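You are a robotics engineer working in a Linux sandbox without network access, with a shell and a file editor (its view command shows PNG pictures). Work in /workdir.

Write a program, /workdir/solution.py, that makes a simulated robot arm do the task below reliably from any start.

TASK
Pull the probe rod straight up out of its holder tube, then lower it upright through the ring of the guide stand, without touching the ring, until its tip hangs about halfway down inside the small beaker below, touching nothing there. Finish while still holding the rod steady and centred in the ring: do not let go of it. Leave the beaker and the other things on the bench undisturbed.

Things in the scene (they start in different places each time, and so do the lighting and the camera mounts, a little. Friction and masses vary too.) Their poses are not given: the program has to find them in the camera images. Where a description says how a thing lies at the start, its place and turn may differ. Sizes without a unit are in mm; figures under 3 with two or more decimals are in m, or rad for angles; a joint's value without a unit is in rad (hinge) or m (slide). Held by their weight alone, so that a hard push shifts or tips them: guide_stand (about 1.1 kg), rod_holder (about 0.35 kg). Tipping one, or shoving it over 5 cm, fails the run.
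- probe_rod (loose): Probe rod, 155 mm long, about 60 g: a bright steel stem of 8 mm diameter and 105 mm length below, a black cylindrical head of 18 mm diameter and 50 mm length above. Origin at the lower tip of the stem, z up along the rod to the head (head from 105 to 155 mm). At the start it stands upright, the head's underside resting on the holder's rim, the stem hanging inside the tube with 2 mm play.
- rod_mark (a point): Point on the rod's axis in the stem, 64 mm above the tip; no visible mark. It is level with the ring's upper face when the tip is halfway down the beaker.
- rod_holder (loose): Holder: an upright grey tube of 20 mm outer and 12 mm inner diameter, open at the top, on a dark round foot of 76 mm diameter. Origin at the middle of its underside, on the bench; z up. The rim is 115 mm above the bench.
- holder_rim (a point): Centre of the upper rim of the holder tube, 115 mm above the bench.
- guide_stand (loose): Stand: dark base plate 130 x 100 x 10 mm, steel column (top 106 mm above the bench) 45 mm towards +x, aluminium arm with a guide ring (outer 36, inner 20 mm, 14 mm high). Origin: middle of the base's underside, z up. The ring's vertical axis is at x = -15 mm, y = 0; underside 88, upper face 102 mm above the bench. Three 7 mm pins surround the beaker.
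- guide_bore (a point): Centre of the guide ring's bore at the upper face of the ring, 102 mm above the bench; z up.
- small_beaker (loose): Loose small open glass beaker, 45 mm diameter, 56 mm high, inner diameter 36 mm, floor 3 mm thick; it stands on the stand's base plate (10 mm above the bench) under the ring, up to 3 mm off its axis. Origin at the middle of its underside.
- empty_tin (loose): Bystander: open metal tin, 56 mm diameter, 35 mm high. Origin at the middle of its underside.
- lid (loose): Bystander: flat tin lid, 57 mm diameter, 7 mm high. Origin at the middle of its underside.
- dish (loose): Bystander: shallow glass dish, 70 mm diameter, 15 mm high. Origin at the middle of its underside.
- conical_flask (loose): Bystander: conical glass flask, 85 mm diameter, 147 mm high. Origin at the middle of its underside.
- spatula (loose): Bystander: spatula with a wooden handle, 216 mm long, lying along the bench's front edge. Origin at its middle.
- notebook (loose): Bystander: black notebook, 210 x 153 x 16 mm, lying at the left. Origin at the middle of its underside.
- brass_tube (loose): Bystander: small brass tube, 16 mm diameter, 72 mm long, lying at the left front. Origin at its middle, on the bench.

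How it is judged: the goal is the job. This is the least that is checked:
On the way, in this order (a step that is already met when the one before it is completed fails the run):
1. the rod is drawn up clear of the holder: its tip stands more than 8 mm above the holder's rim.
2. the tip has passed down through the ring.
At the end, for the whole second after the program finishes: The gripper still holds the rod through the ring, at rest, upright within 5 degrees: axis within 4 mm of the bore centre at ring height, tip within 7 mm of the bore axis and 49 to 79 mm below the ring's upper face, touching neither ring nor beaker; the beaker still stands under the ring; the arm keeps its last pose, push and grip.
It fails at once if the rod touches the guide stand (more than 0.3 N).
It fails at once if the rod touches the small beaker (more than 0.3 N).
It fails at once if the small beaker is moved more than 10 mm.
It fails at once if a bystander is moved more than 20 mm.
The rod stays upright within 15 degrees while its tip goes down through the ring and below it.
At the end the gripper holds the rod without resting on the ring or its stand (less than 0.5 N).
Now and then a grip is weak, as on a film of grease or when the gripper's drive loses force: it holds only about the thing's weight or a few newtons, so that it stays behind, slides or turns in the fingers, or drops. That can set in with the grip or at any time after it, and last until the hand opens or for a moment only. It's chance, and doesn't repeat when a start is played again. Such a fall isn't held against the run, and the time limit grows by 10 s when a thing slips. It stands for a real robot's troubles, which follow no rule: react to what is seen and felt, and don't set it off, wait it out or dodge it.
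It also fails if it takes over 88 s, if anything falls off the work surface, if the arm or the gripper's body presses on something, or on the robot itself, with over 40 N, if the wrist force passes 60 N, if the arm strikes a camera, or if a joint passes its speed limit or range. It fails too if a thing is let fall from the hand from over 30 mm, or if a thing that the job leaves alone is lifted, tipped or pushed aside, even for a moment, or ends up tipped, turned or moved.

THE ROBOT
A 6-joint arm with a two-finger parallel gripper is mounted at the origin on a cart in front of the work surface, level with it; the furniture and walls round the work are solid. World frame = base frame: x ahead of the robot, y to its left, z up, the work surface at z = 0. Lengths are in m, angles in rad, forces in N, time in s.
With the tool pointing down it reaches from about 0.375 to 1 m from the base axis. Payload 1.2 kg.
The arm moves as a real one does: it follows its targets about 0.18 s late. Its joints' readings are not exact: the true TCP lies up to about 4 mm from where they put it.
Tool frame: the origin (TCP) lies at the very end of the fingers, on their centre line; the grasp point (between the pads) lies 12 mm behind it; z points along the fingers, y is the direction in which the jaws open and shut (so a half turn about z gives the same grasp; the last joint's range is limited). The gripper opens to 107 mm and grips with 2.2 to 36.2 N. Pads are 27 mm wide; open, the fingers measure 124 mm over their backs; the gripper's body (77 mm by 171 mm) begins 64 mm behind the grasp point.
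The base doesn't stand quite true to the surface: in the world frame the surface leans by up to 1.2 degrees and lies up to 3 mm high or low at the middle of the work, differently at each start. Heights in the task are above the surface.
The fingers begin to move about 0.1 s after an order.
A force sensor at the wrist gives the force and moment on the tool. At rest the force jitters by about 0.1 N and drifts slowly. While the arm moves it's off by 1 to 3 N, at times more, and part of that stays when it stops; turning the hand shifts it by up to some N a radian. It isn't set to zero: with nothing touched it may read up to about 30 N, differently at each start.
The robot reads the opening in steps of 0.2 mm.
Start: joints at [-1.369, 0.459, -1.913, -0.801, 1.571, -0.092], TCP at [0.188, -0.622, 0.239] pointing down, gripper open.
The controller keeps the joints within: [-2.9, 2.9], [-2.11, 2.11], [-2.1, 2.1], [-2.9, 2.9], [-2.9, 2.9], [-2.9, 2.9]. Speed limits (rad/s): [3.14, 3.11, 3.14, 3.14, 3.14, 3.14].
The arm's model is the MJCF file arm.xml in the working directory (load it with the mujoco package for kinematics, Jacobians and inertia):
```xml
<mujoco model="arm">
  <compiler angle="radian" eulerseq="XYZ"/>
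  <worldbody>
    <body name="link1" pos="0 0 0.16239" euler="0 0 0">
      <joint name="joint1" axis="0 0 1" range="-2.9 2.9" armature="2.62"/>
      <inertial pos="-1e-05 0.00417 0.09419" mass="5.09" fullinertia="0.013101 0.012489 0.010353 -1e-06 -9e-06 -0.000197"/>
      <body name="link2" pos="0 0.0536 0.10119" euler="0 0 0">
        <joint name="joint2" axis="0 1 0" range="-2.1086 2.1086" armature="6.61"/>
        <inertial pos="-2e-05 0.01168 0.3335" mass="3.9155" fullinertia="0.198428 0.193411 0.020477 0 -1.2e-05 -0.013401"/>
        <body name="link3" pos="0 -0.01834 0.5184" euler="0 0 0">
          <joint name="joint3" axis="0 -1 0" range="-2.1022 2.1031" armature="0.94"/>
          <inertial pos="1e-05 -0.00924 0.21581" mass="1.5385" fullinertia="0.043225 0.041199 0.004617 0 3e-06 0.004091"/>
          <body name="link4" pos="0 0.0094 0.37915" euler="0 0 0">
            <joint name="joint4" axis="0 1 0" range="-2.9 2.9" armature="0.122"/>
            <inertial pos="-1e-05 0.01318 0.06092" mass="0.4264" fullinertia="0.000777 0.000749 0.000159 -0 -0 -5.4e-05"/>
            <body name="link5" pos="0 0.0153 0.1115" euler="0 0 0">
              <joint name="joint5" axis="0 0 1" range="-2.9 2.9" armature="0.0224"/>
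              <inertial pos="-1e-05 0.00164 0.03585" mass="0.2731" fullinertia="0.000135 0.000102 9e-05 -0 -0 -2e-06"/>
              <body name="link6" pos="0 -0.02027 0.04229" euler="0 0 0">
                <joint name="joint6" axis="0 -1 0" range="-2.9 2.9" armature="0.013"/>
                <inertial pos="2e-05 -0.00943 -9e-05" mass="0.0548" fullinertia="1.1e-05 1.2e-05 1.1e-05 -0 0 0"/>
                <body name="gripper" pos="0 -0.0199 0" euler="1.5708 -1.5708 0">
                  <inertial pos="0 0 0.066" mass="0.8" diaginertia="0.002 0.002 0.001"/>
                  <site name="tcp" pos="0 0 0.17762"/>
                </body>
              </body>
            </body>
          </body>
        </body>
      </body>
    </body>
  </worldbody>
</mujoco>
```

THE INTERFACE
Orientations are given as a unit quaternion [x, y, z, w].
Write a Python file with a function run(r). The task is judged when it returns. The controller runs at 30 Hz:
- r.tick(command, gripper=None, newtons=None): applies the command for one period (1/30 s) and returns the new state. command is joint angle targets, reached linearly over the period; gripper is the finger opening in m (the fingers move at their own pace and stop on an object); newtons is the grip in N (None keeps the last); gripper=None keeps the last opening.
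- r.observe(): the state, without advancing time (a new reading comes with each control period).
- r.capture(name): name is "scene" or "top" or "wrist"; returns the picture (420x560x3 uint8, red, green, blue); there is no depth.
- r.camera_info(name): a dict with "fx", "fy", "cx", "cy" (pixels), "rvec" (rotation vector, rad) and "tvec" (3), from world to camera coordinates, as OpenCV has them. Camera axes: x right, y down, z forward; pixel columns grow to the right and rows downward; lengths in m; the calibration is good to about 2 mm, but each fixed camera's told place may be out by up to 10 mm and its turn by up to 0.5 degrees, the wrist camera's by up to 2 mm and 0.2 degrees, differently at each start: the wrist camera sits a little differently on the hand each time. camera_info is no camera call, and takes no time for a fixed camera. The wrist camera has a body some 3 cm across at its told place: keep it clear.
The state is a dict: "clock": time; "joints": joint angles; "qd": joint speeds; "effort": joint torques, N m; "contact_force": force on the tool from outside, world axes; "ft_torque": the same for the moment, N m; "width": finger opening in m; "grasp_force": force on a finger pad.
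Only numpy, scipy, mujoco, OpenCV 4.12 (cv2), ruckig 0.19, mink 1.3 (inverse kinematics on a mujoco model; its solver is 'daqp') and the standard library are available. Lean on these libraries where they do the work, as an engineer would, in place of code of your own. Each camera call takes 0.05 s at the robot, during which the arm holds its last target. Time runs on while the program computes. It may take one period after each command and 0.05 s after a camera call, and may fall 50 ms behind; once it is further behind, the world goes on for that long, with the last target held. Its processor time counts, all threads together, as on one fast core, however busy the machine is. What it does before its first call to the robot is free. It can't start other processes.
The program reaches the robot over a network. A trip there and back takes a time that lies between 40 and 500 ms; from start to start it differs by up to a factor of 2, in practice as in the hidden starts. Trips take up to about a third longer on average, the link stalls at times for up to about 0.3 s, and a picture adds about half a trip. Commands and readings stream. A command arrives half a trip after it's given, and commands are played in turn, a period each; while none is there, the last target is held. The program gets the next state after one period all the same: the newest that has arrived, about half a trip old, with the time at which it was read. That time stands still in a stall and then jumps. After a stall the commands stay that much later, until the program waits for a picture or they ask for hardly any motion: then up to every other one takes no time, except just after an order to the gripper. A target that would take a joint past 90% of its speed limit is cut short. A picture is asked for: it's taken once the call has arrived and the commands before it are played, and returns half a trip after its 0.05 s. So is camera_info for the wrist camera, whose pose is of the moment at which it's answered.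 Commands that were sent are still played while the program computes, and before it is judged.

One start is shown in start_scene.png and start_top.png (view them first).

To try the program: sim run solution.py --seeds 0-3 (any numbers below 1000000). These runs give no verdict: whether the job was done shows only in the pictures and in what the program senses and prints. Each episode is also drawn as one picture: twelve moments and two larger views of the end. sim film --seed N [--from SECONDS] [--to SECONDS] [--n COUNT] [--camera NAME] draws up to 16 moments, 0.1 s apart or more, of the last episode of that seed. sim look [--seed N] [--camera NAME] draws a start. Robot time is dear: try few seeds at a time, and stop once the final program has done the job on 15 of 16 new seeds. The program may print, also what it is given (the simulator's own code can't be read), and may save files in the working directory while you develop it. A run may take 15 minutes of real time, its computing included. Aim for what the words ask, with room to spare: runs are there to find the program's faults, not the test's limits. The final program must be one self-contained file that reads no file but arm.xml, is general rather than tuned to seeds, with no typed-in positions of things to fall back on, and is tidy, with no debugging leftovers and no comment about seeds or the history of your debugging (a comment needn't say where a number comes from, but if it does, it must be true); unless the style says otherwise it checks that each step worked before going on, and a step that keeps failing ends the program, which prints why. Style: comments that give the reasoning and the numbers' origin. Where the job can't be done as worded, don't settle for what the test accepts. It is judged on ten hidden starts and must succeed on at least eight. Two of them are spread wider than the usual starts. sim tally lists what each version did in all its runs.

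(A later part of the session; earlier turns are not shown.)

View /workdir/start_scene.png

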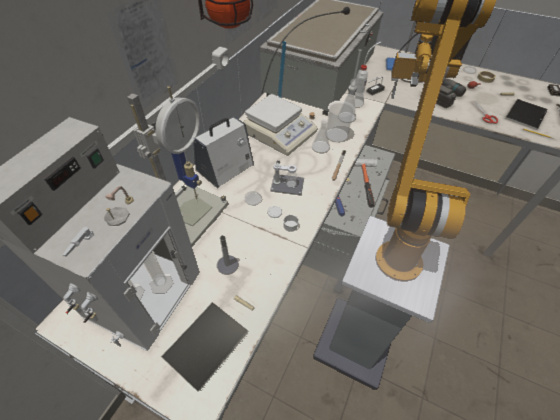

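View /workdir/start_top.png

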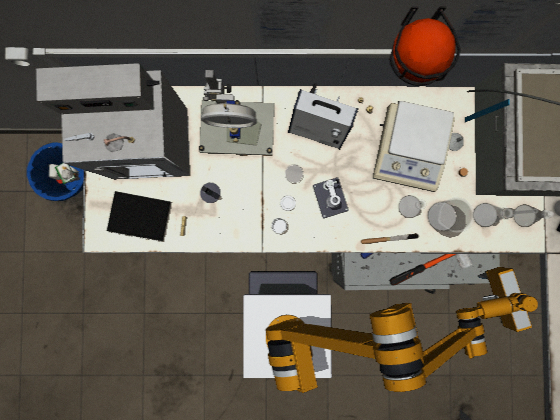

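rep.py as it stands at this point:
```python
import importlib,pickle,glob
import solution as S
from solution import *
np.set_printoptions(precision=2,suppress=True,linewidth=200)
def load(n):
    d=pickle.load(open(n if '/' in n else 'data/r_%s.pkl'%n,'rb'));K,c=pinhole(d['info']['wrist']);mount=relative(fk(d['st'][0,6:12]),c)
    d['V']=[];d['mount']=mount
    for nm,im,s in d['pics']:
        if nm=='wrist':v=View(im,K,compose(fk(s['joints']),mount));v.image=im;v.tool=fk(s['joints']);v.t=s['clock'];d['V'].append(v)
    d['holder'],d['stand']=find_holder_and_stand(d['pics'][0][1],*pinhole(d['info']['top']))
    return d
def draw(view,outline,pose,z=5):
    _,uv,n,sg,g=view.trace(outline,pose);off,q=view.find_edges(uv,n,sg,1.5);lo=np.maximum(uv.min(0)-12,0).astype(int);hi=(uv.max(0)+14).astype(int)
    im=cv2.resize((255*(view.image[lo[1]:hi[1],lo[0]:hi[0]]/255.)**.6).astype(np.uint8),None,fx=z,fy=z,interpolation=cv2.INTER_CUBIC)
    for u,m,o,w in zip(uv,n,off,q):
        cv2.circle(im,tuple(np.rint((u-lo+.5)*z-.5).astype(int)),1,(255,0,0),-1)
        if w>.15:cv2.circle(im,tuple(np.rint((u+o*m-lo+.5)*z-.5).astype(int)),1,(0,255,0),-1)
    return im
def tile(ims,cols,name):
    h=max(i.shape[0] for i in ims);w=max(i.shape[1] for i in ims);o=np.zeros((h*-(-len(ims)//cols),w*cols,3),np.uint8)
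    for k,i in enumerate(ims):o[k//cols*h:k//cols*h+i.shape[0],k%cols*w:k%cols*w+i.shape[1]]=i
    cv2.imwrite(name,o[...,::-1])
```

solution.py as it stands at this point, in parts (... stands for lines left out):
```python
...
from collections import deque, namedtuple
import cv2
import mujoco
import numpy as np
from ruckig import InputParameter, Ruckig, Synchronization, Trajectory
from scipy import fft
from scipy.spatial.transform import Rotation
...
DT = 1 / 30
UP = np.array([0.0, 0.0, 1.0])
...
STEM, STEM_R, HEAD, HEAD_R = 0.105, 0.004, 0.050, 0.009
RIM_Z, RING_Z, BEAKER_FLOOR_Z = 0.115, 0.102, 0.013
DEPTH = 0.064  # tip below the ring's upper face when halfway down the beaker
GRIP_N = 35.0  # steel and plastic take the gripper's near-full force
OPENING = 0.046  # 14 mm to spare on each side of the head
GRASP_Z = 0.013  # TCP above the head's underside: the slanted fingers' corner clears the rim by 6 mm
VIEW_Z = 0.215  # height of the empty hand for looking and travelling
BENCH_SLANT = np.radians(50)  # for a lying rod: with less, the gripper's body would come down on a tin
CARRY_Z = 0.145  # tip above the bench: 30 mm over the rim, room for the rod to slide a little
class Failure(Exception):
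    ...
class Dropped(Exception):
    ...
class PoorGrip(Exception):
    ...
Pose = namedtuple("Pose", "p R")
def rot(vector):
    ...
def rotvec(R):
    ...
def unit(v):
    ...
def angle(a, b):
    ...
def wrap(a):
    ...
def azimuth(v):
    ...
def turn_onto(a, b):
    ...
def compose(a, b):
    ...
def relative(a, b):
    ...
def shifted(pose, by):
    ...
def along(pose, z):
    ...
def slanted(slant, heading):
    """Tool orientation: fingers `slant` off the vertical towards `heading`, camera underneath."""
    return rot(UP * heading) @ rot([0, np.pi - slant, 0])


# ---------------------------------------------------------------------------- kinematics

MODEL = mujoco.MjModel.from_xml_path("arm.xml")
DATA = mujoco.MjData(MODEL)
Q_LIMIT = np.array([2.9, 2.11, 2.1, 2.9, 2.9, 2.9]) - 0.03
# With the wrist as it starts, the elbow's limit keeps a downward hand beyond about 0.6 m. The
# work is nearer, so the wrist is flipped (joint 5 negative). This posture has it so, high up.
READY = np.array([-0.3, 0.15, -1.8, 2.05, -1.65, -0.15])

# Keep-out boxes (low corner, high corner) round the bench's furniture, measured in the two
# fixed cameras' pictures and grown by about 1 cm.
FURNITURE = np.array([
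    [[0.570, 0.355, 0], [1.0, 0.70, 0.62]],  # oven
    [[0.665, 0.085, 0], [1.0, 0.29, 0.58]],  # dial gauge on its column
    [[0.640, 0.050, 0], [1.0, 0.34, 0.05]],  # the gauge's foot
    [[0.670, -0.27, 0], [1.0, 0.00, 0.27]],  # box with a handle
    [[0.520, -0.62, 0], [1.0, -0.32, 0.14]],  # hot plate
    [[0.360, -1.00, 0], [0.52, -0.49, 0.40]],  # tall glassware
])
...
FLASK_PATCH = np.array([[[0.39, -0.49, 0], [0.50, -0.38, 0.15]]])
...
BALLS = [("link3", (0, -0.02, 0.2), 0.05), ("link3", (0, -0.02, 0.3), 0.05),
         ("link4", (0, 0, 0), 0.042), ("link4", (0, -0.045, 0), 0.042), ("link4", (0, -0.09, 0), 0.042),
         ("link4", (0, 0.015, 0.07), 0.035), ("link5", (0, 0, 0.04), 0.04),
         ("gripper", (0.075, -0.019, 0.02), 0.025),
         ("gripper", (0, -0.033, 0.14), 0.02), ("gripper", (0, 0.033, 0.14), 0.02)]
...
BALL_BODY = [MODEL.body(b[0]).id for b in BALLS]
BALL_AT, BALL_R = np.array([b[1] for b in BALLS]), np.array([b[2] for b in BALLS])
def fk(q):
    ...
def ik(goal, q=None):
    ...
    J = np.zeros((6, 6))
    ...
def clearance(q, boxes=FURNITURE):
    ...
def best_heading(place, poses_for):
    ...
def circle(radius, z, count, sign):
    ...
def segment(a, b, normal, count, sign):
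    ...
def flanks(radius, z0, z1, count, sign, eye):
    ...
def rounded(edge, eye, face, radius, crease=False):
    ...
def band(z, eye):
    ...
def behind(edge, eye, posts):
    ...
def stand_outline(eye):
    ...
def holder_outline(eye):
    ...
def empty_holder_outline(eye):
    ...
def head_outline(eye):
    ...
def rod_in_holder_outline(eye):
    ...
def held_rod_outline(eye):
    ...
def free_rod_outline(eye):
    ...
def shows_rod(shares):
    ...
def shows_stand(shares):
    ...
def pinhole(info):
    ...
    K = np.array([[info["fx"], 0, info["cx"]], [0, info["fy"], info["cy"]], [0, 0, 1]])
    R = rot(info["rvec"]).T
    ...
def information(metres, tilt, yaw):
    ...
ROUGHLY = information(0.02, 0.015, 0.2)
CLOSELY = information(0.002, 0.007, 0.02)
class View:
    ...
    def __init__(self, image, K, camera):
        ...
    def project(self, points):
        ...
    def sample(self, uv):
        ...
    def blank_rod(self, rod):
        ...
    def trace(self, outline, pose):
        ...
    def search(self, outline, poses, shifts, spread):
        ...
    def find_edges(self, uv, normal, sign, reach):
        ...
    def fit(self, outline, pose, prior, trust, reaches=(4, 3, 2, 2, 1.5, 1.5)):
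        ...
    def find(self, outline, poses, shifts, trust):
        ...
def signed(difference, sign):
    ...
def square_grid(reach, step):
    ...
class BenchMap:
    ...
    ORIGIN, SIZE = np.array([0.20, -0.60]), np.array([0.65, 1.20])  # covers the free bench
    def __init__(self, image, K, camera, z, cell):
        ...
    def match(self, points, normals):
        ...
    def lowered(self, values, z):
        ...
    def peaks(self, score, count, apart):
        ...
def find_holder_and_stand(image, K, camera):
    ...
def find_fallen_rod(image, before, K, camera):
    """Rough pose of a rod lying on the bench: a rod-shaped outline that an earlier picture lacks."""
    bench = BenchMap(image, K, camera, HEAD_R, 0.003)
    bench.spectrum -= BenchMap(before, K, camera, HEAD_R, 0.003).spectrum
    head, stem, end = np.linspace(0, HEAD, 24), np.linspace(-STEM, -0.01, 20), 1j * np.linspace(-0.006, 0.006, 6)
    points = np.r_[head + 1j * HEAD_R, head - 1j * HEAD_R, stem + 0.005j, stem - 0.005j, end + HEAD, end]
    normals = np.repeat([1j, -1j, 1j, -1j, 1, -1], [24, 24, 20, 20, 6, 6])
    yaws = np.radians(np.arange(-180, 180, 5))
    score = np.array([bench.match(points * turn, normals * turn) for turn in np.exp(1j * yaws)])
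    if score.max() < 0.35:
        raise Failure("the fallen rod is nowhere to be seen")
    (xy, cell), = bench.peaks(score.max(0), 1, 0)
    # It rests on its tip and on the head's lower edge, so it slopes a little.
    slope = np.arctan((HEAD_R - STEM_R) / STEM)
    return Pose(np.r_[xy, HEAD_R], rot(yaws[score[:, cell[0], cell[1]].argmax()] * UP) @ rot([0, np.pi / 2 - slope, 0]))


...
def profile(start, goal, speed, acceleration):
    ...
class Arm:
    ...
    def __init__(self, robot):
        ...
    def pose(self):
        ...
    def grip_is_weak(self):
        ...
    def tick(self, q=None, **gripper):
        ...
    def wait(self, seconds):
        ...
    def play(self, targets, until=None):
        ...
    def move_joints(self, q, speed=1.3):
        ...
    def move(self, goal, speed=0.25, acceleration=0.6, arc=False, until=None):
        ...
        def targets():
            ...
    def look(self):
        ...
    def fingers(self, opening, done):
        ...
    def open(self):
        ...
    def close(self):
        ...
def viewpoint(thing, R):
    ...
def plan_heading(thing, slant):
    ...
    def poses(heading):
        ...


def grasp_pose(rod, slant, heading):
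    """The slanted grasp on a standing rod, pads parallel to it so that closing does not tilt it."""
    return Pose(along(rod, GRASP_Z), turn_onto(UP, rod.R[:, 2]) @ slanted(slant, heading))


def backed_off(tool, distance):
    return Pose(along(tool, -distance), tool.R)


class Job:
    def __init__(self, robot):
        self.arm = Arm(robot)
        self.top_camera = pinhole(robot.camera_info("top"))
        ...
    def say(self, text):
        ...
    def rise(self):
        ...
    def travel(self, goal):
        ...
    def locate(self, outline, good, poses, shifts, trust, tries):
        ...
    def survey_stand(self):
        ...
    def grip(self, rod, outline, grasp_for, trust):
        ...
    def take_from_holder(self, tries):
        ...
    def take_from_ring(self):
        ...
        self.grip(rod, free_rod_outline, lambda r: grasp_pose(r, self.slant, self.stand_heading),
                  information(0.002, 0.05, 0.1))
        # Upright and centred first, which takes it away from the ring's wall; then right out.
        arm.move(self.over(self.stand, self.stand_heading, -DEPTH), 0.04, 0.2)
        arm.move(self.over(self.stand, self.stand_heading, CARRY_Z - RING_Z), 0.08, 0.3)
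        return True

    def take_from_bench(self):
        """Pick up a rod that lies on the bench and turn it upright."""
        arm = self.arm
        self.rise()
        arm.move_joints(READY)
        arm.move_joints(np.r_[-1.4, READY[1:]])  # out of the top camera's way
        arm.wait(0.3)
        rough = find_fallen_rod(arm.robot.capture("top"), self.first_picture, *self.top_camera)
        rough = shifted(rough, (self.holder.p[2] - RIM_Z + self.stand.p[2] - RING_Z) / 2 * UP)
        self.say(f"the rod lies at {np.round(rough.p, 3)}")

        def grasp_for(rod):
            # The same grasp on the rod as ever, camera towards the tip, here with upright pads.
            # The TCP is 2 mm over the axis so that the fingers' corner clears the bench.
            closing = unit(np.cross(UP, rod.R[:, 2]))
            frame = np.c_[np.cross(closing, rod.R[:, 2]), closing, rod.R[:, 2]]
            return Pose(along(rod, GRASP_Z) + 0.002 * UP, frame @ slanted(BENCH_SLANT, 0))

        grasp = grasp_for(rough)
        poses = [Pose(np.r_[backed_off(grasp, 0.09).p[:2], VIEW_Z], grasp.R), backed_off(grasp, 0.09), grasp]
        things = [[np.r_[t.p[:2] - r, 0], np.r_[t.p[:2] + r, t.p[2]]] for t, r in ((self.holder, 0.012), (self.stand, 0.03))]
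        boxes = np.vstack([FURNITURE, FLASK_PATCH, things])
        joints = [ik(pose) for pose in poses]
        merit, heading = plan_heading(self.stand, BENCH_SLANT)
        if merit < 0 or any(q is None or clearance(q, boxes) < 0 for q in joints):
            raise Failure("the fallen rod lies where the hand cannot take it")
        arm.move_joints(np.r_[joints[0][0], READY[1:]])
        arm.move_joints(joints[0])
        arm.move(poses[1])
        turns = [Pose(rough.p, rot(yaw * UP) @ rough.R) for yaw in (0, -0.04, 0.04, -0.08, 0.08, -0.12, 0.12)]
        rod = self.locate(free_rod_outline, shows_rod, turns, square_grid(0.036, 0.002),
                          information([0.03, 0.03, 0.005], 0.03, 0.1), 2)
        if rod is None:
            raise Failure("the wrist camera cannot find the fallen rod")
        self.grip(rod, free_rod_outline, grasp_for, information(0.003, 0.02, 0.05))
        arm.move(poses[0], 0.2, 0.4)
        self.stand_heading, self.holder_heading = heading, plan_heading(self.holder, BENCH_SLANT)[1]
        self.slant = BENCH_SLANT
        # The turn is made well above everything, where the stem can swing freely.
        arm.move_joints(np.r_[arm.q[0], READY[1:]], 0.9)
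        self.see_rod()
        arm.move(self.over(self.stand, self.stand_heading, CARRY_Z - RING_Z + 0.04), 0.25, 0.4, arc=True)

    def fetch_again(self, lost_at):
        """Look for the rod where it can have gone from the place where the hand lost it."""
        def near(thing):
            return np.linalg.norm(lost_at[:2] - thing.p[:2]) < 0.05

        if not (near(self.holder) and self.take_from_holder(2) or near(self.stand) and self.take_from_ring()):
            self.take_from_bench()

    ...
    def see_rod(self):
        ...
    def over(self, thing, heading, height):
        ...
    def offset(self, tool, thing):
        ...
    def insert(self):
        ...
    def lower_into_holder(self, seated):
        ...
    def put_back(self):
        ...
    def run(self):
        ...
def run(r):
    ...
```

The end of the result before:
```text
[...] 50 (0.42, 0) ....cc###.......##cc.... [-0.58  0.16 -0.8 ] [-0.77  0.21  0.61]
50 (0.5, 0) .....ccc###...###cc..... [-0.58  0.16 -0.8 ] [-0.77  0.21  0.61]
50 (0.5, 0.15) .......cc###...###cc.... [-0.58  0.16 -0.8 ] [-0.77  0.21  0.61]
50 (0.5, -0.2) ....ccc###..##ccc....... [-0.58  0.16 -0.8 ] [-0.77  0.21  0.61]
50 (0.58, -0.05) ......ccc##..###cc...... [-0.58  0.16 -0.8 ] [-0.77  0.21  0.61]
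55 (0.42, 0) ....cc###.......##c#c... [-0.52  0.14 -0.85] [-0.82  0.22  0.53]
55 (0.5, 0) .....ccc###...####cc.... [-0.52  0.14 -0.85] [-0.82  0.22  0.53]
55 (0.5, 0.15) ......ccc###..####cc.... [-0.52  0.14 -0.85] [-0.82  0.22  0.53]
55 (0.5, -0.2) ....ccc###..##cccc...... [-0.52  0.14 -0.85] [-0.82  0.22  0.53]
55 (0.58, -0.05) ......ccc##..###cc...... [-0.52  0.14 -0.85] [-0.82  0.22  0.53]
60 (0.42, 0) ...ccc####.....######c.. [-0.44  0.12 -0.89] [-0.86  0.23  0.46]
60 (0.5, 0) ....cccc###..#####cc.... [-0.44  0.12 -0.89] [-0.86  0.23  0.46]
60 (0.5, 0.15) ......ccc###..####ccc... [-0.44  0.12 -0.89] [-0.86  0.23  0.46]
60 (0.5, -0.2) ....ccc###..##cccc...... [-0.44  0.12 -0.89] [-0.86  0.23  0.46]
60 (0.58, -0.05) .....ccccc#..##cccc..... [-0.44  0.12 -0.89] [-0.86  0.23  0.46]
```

```bash
cd /workdir; python - <<'E'
s=open('solution.py').read()
def rep(a,b,n=1):
    global s
    assert s.count(a)>=1,a
    s=s.replace(a,b)
def between(a,b,new):
    global s
    i=s.index(a);j=s.index(b,i) if b else len(s);s=s[:i]+new+s[j:]
rep('''    # It rests on its tip and on the head's lower edge, so it slopes a little.
    slope = np.arctan((HEAD_R - STEM_R) / STEM)
    return Pose(np.r_[xy, HEAD_R], rot(yaws[score[:, cell[0], cell[1]].argmax()] * UP) @ rot([0, np.pi / 2 - slope, 0]))
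''','''    return lying_rod(xy, yaws[score[:, cell[0], cell[1]].argmax()])


def lying_rod(xy, yaw):
    """A rod on the bench, its head towards yaw. It rests on its tip and its head, so it slopes a little."""
    slope = np.arctan((HEAD_R - STEM_R) / STEM)
    return Pose(np.r_[xy, HEAD_R], rot(yaw * UP) @ rot([0, np.pi / 2 - slope, 0]))


def places_to_lay_rod(image, K, camera):
    """Poses for laying the rod down, the barest bench first.

    The tip points 45 degrees off the line from the base: there the slanted grasp is in reach.
    """
    bench = BenchMap(image, K, camera, 0, 0.003)
    clutter = abs(cv2.Laplacian(bench.grey, -1, ksize=3)) + abs(bench.grey - np.median(bench.grey[35:135, 90:310]))
    footprint = np.mgrid[-0.125:0.09:0.003, -0.04:0.04:0.003].reshape(2, -1).T  # rod and open fingers
    places = []
    for xy in np.mgrid[0.40:0.57:0.02, -0.26:0.27:0.02].reshape(2, -1).T:
        for off in np.radians([45, -45]):
            yaw = azimuth(xy) + np.pi + off
            col, row = ((xy + footprint @ rot(yaw * UP)[:2, :2].T - bench.ORIGIN) / bench.cell).astype(int).T
            places.append((clutter[row, col].mean(), lying_rod(xy, yaw)))
    return [rod for _, rod in sorted(places, key=lambda place: place[0])]
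''')
rep('''def backed_off(tool, distance):
    return Pose(along(tool, -distance), tool.R)
''','''def lying_grasp(rod, slant, spin=0.0):
    """A grasp on a lying rod, pads upright, camera towards the tip (or away, with spin = pi)."""
    closing = unit(np.cross(UP, rod.R[:, 2]))
    R = np.c_[np.cross(closing, rod.R[:, 2]), closing, rod.R[:, 2]] @ slanted(slant, 0) @ rot(spin * UP)
    # The lower corner of the 27 mm wide fingers stays 4 mm over the bench.
    return Pose(along(rod, GRASP_Z) + (0.004 + 0.0135 * abs(R[2, 0]) - HEAD_R) * UP, R)


def backed_off(tool, distance):
    return Pose(along(tool, -distance), tool.R)


def way_down(grasp):
    """The poses by which the hand comes down to the bench: high above, the viewpoint, the grasp."""
    view = backed_off(grasp, 0.09)
    return [Pose(np.r_[view.p[:2], VIEW_Z], grasp.R), view, grasp]
''')
between("    def take_from_bench(","    def fetch_again(",'''    def can_reach(self, grasp):
        standing = [[np.r_[thing.p[:2] - r, 0], thing.p + [r, r, 0]] for thing, r in ((self.holder, 0.012), (self.stand, 0.035))]
        boxes = np.vstack([FURNITURE, FLASK_PATCH, standing])
        return all(q is not None and clearance(q, boxes) > 0 and abs(q).max() < 2.75 for q in map(ik, way_down(grasp)))

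    def pick_up(self, rough, slant, spin=0.0):
        """Grip a lying rod and lift it."""
        high, view, _ = way_down(lying_grasp(rough, slant, spin))
        self.arm.move_joints(ik(high))
        self.arm.move(view)
        poses = [Pose(rough.p, rot(yaw * UP) @ rough.R) for yaw in (0, -0.04, 0.04, -0.08, 0.08, -0.12, 0.12)]
        rod = self.locate(free_rod_outline, shows_rod, poses, square_grid(0.036, 0.002),
                          information([0.03, 0.03, 0.004], 0.05, 0.1), 2)
        if rod is None:
            raise Dropped("the rod no longer lies where it was seen")
        self.grip(rod, free_rod_outline, lambda r: lying_grasp(r, slant, spin), information(0.003, 0.02, 0.05))
        self.arm.move(shifted(self.arm.pose, (VIEW_Z - self.arm.pose.p[2]) * UP), 0.2, 0.5)

    def take_from_bench(self):
        """Pick up a rod that lies on the bench and turn it upright."""
        arm = self.arm
        merit, heading = plan_heading(self.stand, BENCH_SLANT)
        if merit < 0:
            raise Failure("the ring cannot be reached with a rod picked from the bench")
        self.rise()
        arm.move_joints(np.r_[arm.q[0], READY[1:]])
        arm.move_joints(np.r_[-1.3, READY[1:]])  # out of the top camera's way
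        arm.wait(0.3)
        picture = arm.robot.capture("top")
        level = (self.holder.p[2] - RIM_Z + self.stand.p[2] - RING_Z) / 2 * UP
        rod = shifted(find_fallen_rod(picture, self.first_picture, *self.top_camera), level)
        self.say(f"the rod lies at {np.round(rod.p, 3)}")
        arm.move_joints(np.r_[azimuth(rod.p) - 0.15, READY[1:]])

        if not self.can_reach(lying_grasp(rod, BENCH_SLANT)):
            # Only the slanted grasp lets the camera see the upright rod, and it reaches a rod lying
            # in few directions. So take it as it can be taken, and lay it down in one of those.
            grasps = [(slant, spin) for slant in np.radians([90, 70, 110, 55]) for spin in (0, np.pi)
                      if self.can_reach(lying_grasp(rod, slant, spin))]
            places = (shifted(place, level) for place in places_to_lay_rod(picture, *self.top_camera)[:40])
            plan = next(((place, grasp) for place in places if self.can_reach(lying_grasp(place, BENCH_SLANT))
                         for grasp in grasps if self.can_reach(lying_grasp(place, *grasp))), None)
            if plan is None:
                raise Failure("the fallen rod lies where the hand cannot take it")
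            self.pick_up(rod, *plan[1])
            rod = plan[0]
            down = lying_grasp(shifted(rod, 0.003 * UP), *plan[1])  # the bench's height is known to about that
            above = shifted(down, (VIEW_Z - down.p[2]) * UP)
            arm.move_joints(ik(way_down(down)[0]), 1.0)
            arm.move(above)
            arm.move(down, 0.15, 0.3)
            arm.wait(0.3)
            arm.open()
            self.rise()
            self.say(f"laid the rod down at {np.round(rod.p, 3)}")
        self.pick_up(rod, BENCH_SLANT)
        self.slant, self.stand_heading = BENCH_SLANT, heading
        self.holder_heading = plan_heading(self.holder, BENCH_SLANT)[1]
        # The turn is made well above everything, where the stem can swing freely.
        arm.move_joints(np.r_[arm.q[0], READY[1:]], 1.0)
        self.see_rod()
        arm.move(self.over(self.stand, self.stand_heading, CARRY_Z - RING_Z + 0.03), 0.25, 0.4, arc=True)

''')
open('solution.py','w').write(s)
E
cat > mk.py <<'E'
import sys
# fault injection for testing: mk.py out.py "<condition>" opening ticks
out,cond,op,n=sys.argv[1:5]
w=open('wrap.txt').read().replace("        x=s.r.tick(q,**k)","""        s.n=getattr(s,'n',0);s.g=k.get('gripper',getattr(s,'g',None));s.held=getattr(s,'held',0)+(len(s.st)>0 and s.st[-1][2]>20)
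        p=fk(q).p;t=s.held/30;J=_J[0]
        if s.n==0 and J and t>0 and (%s):s.n=1;print('INJECT',s.st[-1][0],p)
        if 0<s.n<=%s+1:k=dict(gripper=%s if s.n<=%s else s.g);s.n+=1
        x=s.r.tick(q,**k)"""%(cond,n,op,n))
w+="""
_J=[None];_sv=Job.survey_stand
def _s(self):_J[0]=self;_sv(self)
Job.survey_stand=_s
"""
open(out,'w').write(open('solution.py').read()+w)
E
python mk.py f_mid.py "t>3 and np.linalg.norm(p[:2]-J.holder.p[:2])>.12" .03 8
python mk.py f_ring.py "t>3 and np.linalg.norm(p[:2]-J.stand.p[:2])<.01 and p[2]<.2" .03 8
python mk.py f_slide.py "t>3 and np.linalg.norm(p[:2]-J.holder.p[:2])>.12" .0185 2
sim run f_mid.py --seeds 13-14; sim run f_ring.py --seeds 15; sim run f_slide.py --seeds 16
```

```text
seed 13: ran (24.92 s, 0.87 s of it while the program computed)
  peaks (forces smoothed over 0.04 s; joint_speed as a share of its limit): {'wrist_N': 1.48, 'joint_speed': 0.41}
  printed:
      6.2 s  ring at [ 0.4902 -0.2214  0.1029]
      8.9 s  rod in its holder at [0.4969 0.1976 0.1192]
    INJECT 16.5583 [0.53279985 0.07636502 0.26595761]
     17.3 s  the rod has left the fingers; taking a new grip
     21.0 s  the rod lies at [ 0.539 -0.045  0.012]
    Stopped: the fallen rod lies where the hand cannot take it
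    data/r_72372.pkl
seed 14: ran (34.08 s, 1.04 s of it while the program computed)
  peaks (forces smoothed over 0.04 s; joint_speed as a share of its limit): {'wrist_N': 1.09, 'joint_speed': 0.41}
  printed:
      6.5 s  ring at [ 0.4338 -0.3053  0.1053]
      9.6 s  rod in its holder at [0.5689 0.2353 0.1177]
     14.4 s  the grip lost its force; taking a new grip
     17.9 s  rod in its holder at [0.5692 0.2347 0.1174]
    INJECT 25.6 [0.58817076 0.11232421 0.26558659]
     26.4 s  the rod has left the fingers; taking a new grip
     30.1 s  the rod lies at [0.608 0.009 0.012]
    Stopped: the fallen rod lies where the hand cannot take it
    data/r_68777.pkl
seed 13 drawn, picture: /workdir/pics/film_25_13.png
seed 14 drawn, picture: /workdir/pics/film_25_14.png
2 run
seed 15: ran (36.47 s, 1.11 s of it while the program computed)
  peaks (forces smoothed over 0.04 s; joint_speed as a share of its limit): {'wrist_N': 44.97, 'joint_speed': 0.41}
  printed:
      7.0 s  ring at [0.5183 0.2145 0.1038]
      9.9 s  rod in its holder at [ 0.393  -0.1865  0.1125]
     21.1 s  tip +42.4 mm from the ring's face, rod 0.8 mm off its axis
     23.1 s  tip +11.8 mm from the ring's face, rod 0.1 mm off its axis
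    INJECT 23.8417 [0.51645494 0.21461472 0.19992174]
     24.8 s  the rod has left the fingers; taking a new grip
     31.9 s  the rod lies at [0.521 0.237 0.009]
    Stopped: the fallen rod lies where the hand cannot take it
    data/r_64186.pkl
seed 15 drawn, picture: /workdir/pics/film_26_15.png
1 run
seed 16: ran (30.47 s, 0.58 s of it while the program computed)
  peaks (forces smoothed over 0.04 s; joint_speed as a share of its limit): {'wrist_N': 1.57, 'joint_speed': 0.41}
  printed:
      7.0 s  ring at [0.4298 0.3361 0.1059]
      9.9 s  rod in its holder at [ 0.4995 -0.1736  0.1247]
    INJECT 17.9083 [ 0.53157882 -0.05092467  0.27057693]
     21.2 s  tip +34.2 mm from the ring's face, rod 0.9 mm off its axis
     21.2 s  the rod has slipped 9 mm
     22.9 s  tip +42.8 mm from the ring's face, rod 0.2 mm off its axis
     24.9 s  tip +12.2 mm from the ring's face, rod 0.3 mm off its axis
     27.6 s  tip -63.7 mm from the ring's face, rod 1.2 mm off its axis
     28.9 s  tip -64.3 mm from the ring's face, rod 0.5 mm off its axis
     28.9 s  done: the rod hangs centred in the ring, its tip halfway down the beaker
    data/r_47415.pkl
seed 16 drawn, picture: /workdir/pics/film_27_16.png
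1 run
```

```bash
cd /workdir; cat > an17.py <<'E'
from rep import *
I=[]
for n in('72372','68777','64186'):
    d=load(n);im=[p for p in d['pics'] if p[0]=='top'][-1][1];I.append(cv2.resize(im[110:270,170:410],None,fx=2.6,fy=2.6,interpolation=cv2.INTER_CUBIC))
    r=find_fallen_rod(im,d['pics'][0][1],*pinhole(d['info']['top']));print(r.p,np.degrees(azimuth(r.R[:,2])),d['stand'].p)
I+=[v.image for v in d['V'][-2:]];tile(I,3,'a.png')
st=d['st']
for x in st[(st[:,0]>23.7)&(st[:,0]<26.5)][::2]:print(x[:6],fk(x[6:12]).p*1e3)
st=load('68777')['st']
for x in st[(st[:,0]>12)&(st[:,0]<14.5)][::4]:print(x[:6],fk(x[6:12]).p*1e3)
E
python an17.py; sim film --seed 15 --from 23.8 --to 27 --n 12 --camera wrist
```

View /workdir/a.png

```text
[ 0.54 -0.04  0.01] -75.0 [ 0.5  -0.22  0.1 ]
[0.61 0.01 0.01] -80.0 [ 0.43 -0.3   0.1 ]
[0.52 0.24 0.01] 80.0 [0.52 0.22 0.1 ]
[23.73  0.02 34.99 -1.99 -3.76  5.88] [516.61 214.25 234.52]
[23.77  0.02 34.99 -2.22 -3.55  5.71] [516.64 214.25 234.12]
[23.84  0.02 34.99 -1.97 -3.63  5.77] [516.67 214.27 233.  ]
[23.97  0.02 34.99 -2.37 -3.17  5.74] [516.64 214.33 228.51]
[24.01  0.02 34.99 -2.39 -3.14  5.61] [516.61 214.35 226.41]
[24.07  0.02 34.99 -2.14 -3.7   4.88] [516.55 214.38 222.68]
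[24.17  0.02 34.99 -1.67 -3.49  5.44] [516.5  214.43 217.26]
[24.23  0.02 34.99 -2.25 -3.75  5.53] [516.48 214.46 213.79]
[24.29  0.02 34.99 -2.67 -3.82  5.4 ] [516.48 214.5  209.84]
[24.37  0.02 12.32 -2.57 -3.24  5.77] [516.47 214.55 205.4 ]
[24.43  0.03  0.   -2.09 -3.22  5.94] [516.51 214.61 201.5 ]
[24.48  0.03  0.   -1.65 -3.5   5.7 ] [516.52 214.65 198.57]
[24.54  0.03  0.   -1.99 -3.6   5.64] [516.51 214.68 195.1 ]
[24.61  0.03  0.   -1.84 -4.16  5.62] [516.47 214.71 191.12]
[24.7   0.02  0.   -1.92 -3.2   6.17] [516.44 214.77 185.85]
[24.76  0.01  0.   -1.91 -3.3   5.65] [516.45 214.8  182.56]
[24.76  0.01  0.   -1.91 -3.3   5.65] [516.45 214.8  182.56]
[24.82  0.    0.   -1.87 -3.85  5.36] [516.41 214.84 179.27]
[24.95  0.    0.25 -1.88 -3.94  6.52] [516.38 214.95 171.58]
[25.02  0.   11.17 -2.72 -2.41 31.36] [516.87 215.71 168.84]
[25.09  0.   16.01 -5.85 -4.42 40.6 ] [517.77 216.27 168.2 ]
[25.13  0.   17.79 -6.34 -4.39 44.91] [518.21 216.45 167.95]
[25.2   0.   19.41 -5.99 -3.55 49.07] [518.98 216.88 167.59]
[25.28  0.   19.76 -6.05 -2.74 50.06] [519.47 217.22 167.33]
[25.32  0.   20.15 -6.1  -2.85 50.83] [519.65 217.33 167.25]
[25.35  0.   18.98 -5.28 -2.73 48.84] [519.74 217.39 167.21]
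[25.42  0.01 14.68 -3.81 -0.79 40.37] [519.95 217.62 166.56]
[25.57  0.02  0.   -2.46 -3.77  6.2 ] [516.49 215.58 160.01]
[25.63  0.03  0.   -2.27 -3.73  5.62] [515.93 215.45 158.67]
[25.68  0.03  0.   -2.32 -3.73  5.73] [515.88 215.43 158.37]
[25.75  0.04  0.   -2.17 -3.58  5.86] [515.9  215.39 158.35]
[25.82  0.04  0.   -2.16 -3.44  5.98] [515.94 215.29 158.35]
[25.89  0.04  0.   -2.23 -3.55  5.81] [515.96 215.21 158.35]
[25.96  0.05  0.   -2.34 -3.47  5.84] [516.   215.13 158.35]
[25.96  0.05  0.   -2.34 -3.47  5.84] [516.   215.13 158.35]
[26.02  0.05  0.   -2.27 -3.41  5.88] [516.02 215.08 158.34]
[26.08  0.05  0.   -2.37 -3.43  5.91] [516.04 215.04 158.34]
[26.24  0.05  0.   -2.39 -3.43  5.95] [516.06 214.99 158.35]
[26.31  0.05  0.   -2.17 -3.56  5.9 ] [516.06 214.99 158.34]
[26.36  0.05  0.   -2.39 -3.49  5.84] [516.06 214.99 158.35]
[26.43  0.05  0.   -2.14 -3.42  5.92] [516.06 214.99 158.35]
[12.03  0.05  0.    7.15  6.15 -3.02] [541.8  231.94 165.86]
[12.14  0.05  0.    7.13  6.44 -3.05] [543.95 232.27 163.64]
[12.3   0.05  0.    7.92  6.29 -2.66] [551.18 233.12 154.17]
[12.44  0.05  0.    7.49  6.23 -3.33] [559.23 233.97 142.88]
[12.57  0.05  0.    8.27  6.08 -3.26] [565.24 234.6  134.59]
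[12.69  0.05  0.    7.56  5.89 -2.92] [568.2  234.95 130.81]
[12.84  0.05  0.    7.28  6.4  -3.07] [569.26 235.23 130.66]
[12.96  0.05  0.    7.2   6.27 -3.01] [569.43 235.32 130.74]
[13.07  0.04  0.    7.13  6.34 -3.04] [569.5  235.34 130.76]
[13.22  0.03  0.    7.2   6.42 -3.05] [569.49 235.34 130.61]
[13.35  0.02  0.    7.11  6.47 -2.93] [569.49 235.29 130.45]
[13.51  0.02 35.    6.82  6.23 -2.52] [569.49 235.28 130.4 ]
[13.63  0.02 15.86  7.07  6.39 -2.83] [569.48 235.28 130.38]
[13.77  0.02  9.68  6.98  6.46 -2.53] [569.5  235.3  130.38]
[13.88  0.02  9.66  7.12  6.33 -2.36] [569.49 235.29 130.37]
[14.04  0.02  9.66  7.07  6.49 -2.39] [569.5  235.29 130.39]
[14.17  0.02  9.66  6.97  6.41 -2.67] [569.52 235.3  130.39]
[14.28  0.02  9.66  7.19  6.45 -3.69] [569.54 235.32 130.44]
[14.43  0.02  9.66  7.66  6.36 -3.81] [569.36 235.24 131.45]
picture: /workdir/pics/part_0_15.png
```

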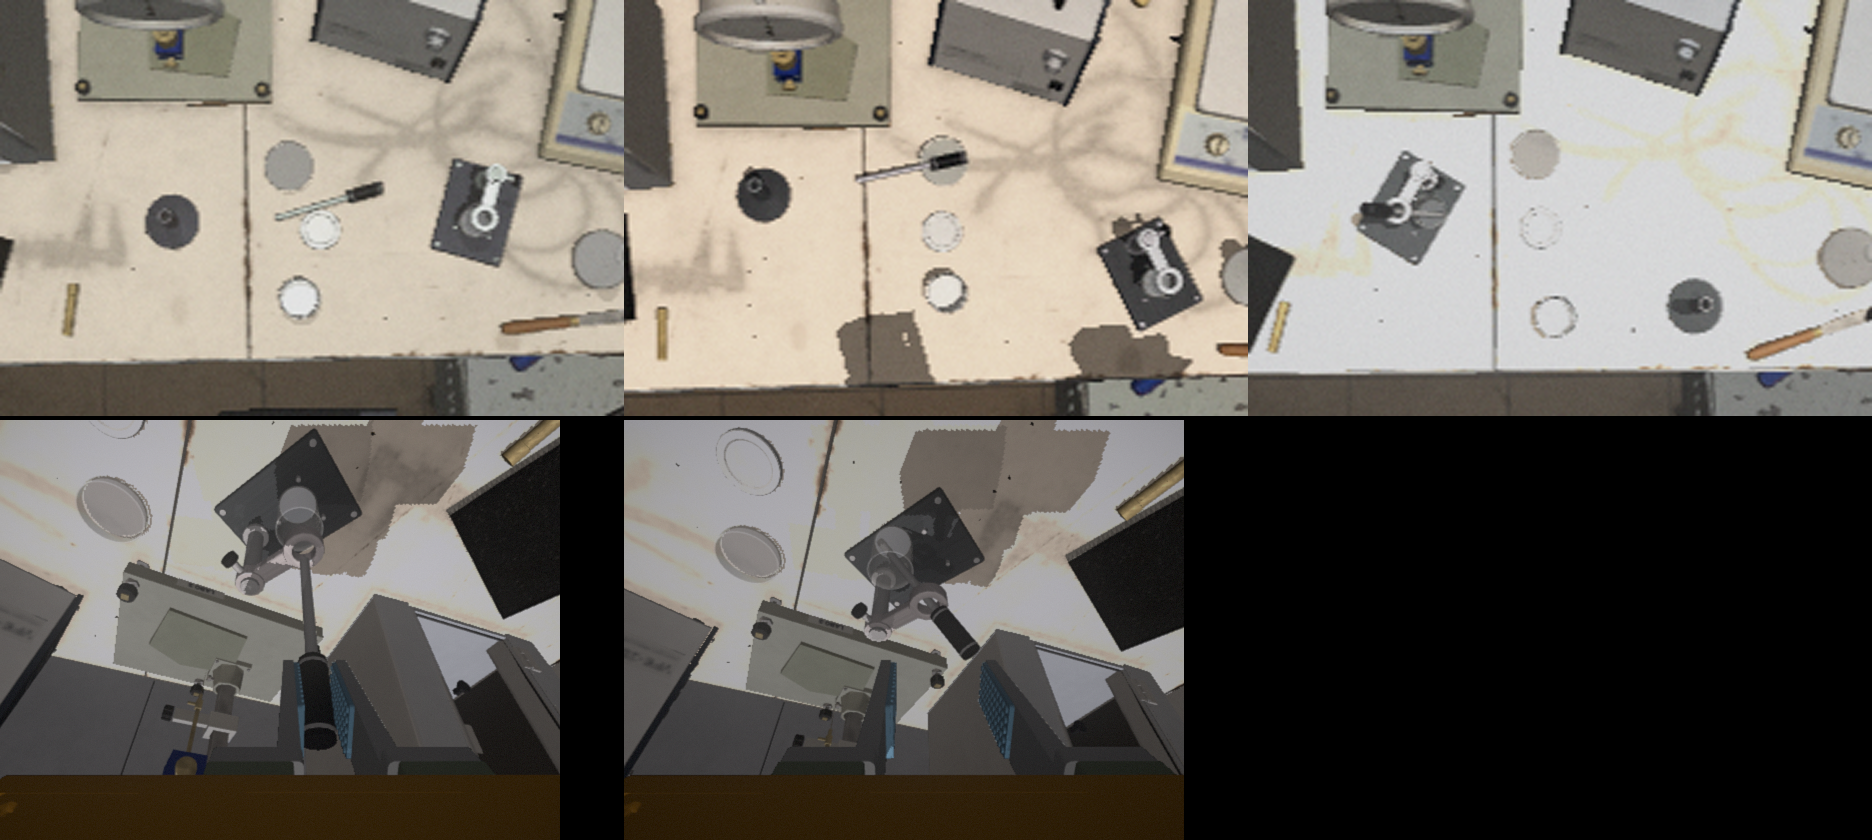

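```bash
cd /workdir; python - <<'E'
s=open('solution.py').read()
def rep(a,b,n=1):
    global s
    assert s.count(a)>=1,a
    s=s.replace(a,b)
rep('''    [[0.670, -0.27, 0], [1.0, 0.00, 0.27]],  # box with a handle
''','''    [[0.670, -0.24, 0], [1.0, -0.10, 0.08]],  # box with a handle: its nearest corner,
    [[0.700, -0.27, 0], [1.0, -0.10, 0.27]],  # its sloping front above that,
    [[0.715, -0.10, 0], [1.0, 0.00, 0.27]],  # and its left half, which stands further back
''')
rep("np.radians([90, 70, 110, 55])","np.radians([90, 75, 105, 60, 120, 45, 135])")
open('solution.py','w').write(s)
E
cat > an18.py <<'E'
from rep import *
j=Job.__new__(Job);j.holder=Pose(np.array([.5,.3,.115]),np.eye(3));j.stand=Pose(np.array([.48,-.28,.102]),np.eye(3))
for y in (-.15,-.05,.05,.15):
  for x in (.40,.45,.5,.54,.58,.62):
    o=''
    for yaw in np.radians(np.arange(-180,180,15)):
        rod=lying_rod([x,y],yaw)
        o+='#' if j.can_reach(lying_grasp(rod,BENCH_SLANT)) else '+' if any(j.can_reach(lying_grasp(rod,s,p)) for s in np.radians([90, 75, 105, 60, 120, 45, 135]) for p in(0,np.pi)) else '.'
    print(x,y,o)
E
python an18.py
```

```text
0.4 -0.15 ++#+++++++++++++####++++
0.45 -0.15 +++++++++++++++++####+++
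0.5 -0.15 +..+++++++++++++++####++
0.54 -0.15 #..+++.++++++.++++.###++
0.58 -0.15 +++++...+++++.+++...##++
0.62 -0.15 ++#+.....+++++++.....#++
0.4 -0.05 +++++++++++++++++###++++
0.45 -0.05 +++##+++++++++++++###+++
0.5 -0.05 ++###++++++++++++++###++
0.54 -0.05 +####+..++++++++++..##++
0.58 -0.05 +####....+++++++.....#++
0.62 -0.05 +###......++++++.....#++
0.4 0.05 +++++##++++++++++####+++
0.45 0.05 ++++###++++++++++++###++
0.5 0.05 +++####+++++++++++++###+
0.54 0.05 ++####...+++++++++...##+
0.58 0.05 ++###.....+++++++.....#+
0.62 0.05 ++##.......+++++......++
0.4 0.15 +++++####+++++++++++###+
0.45 0.15 ++++####++++++++++++###+
0.5 0.15 +++####..++++++++++..+##
0.54 0.15 ++####....++++++++....##
0.58 0.15 ++###......++++++......#
0.62 0.15 ++##.......+++.........+
```

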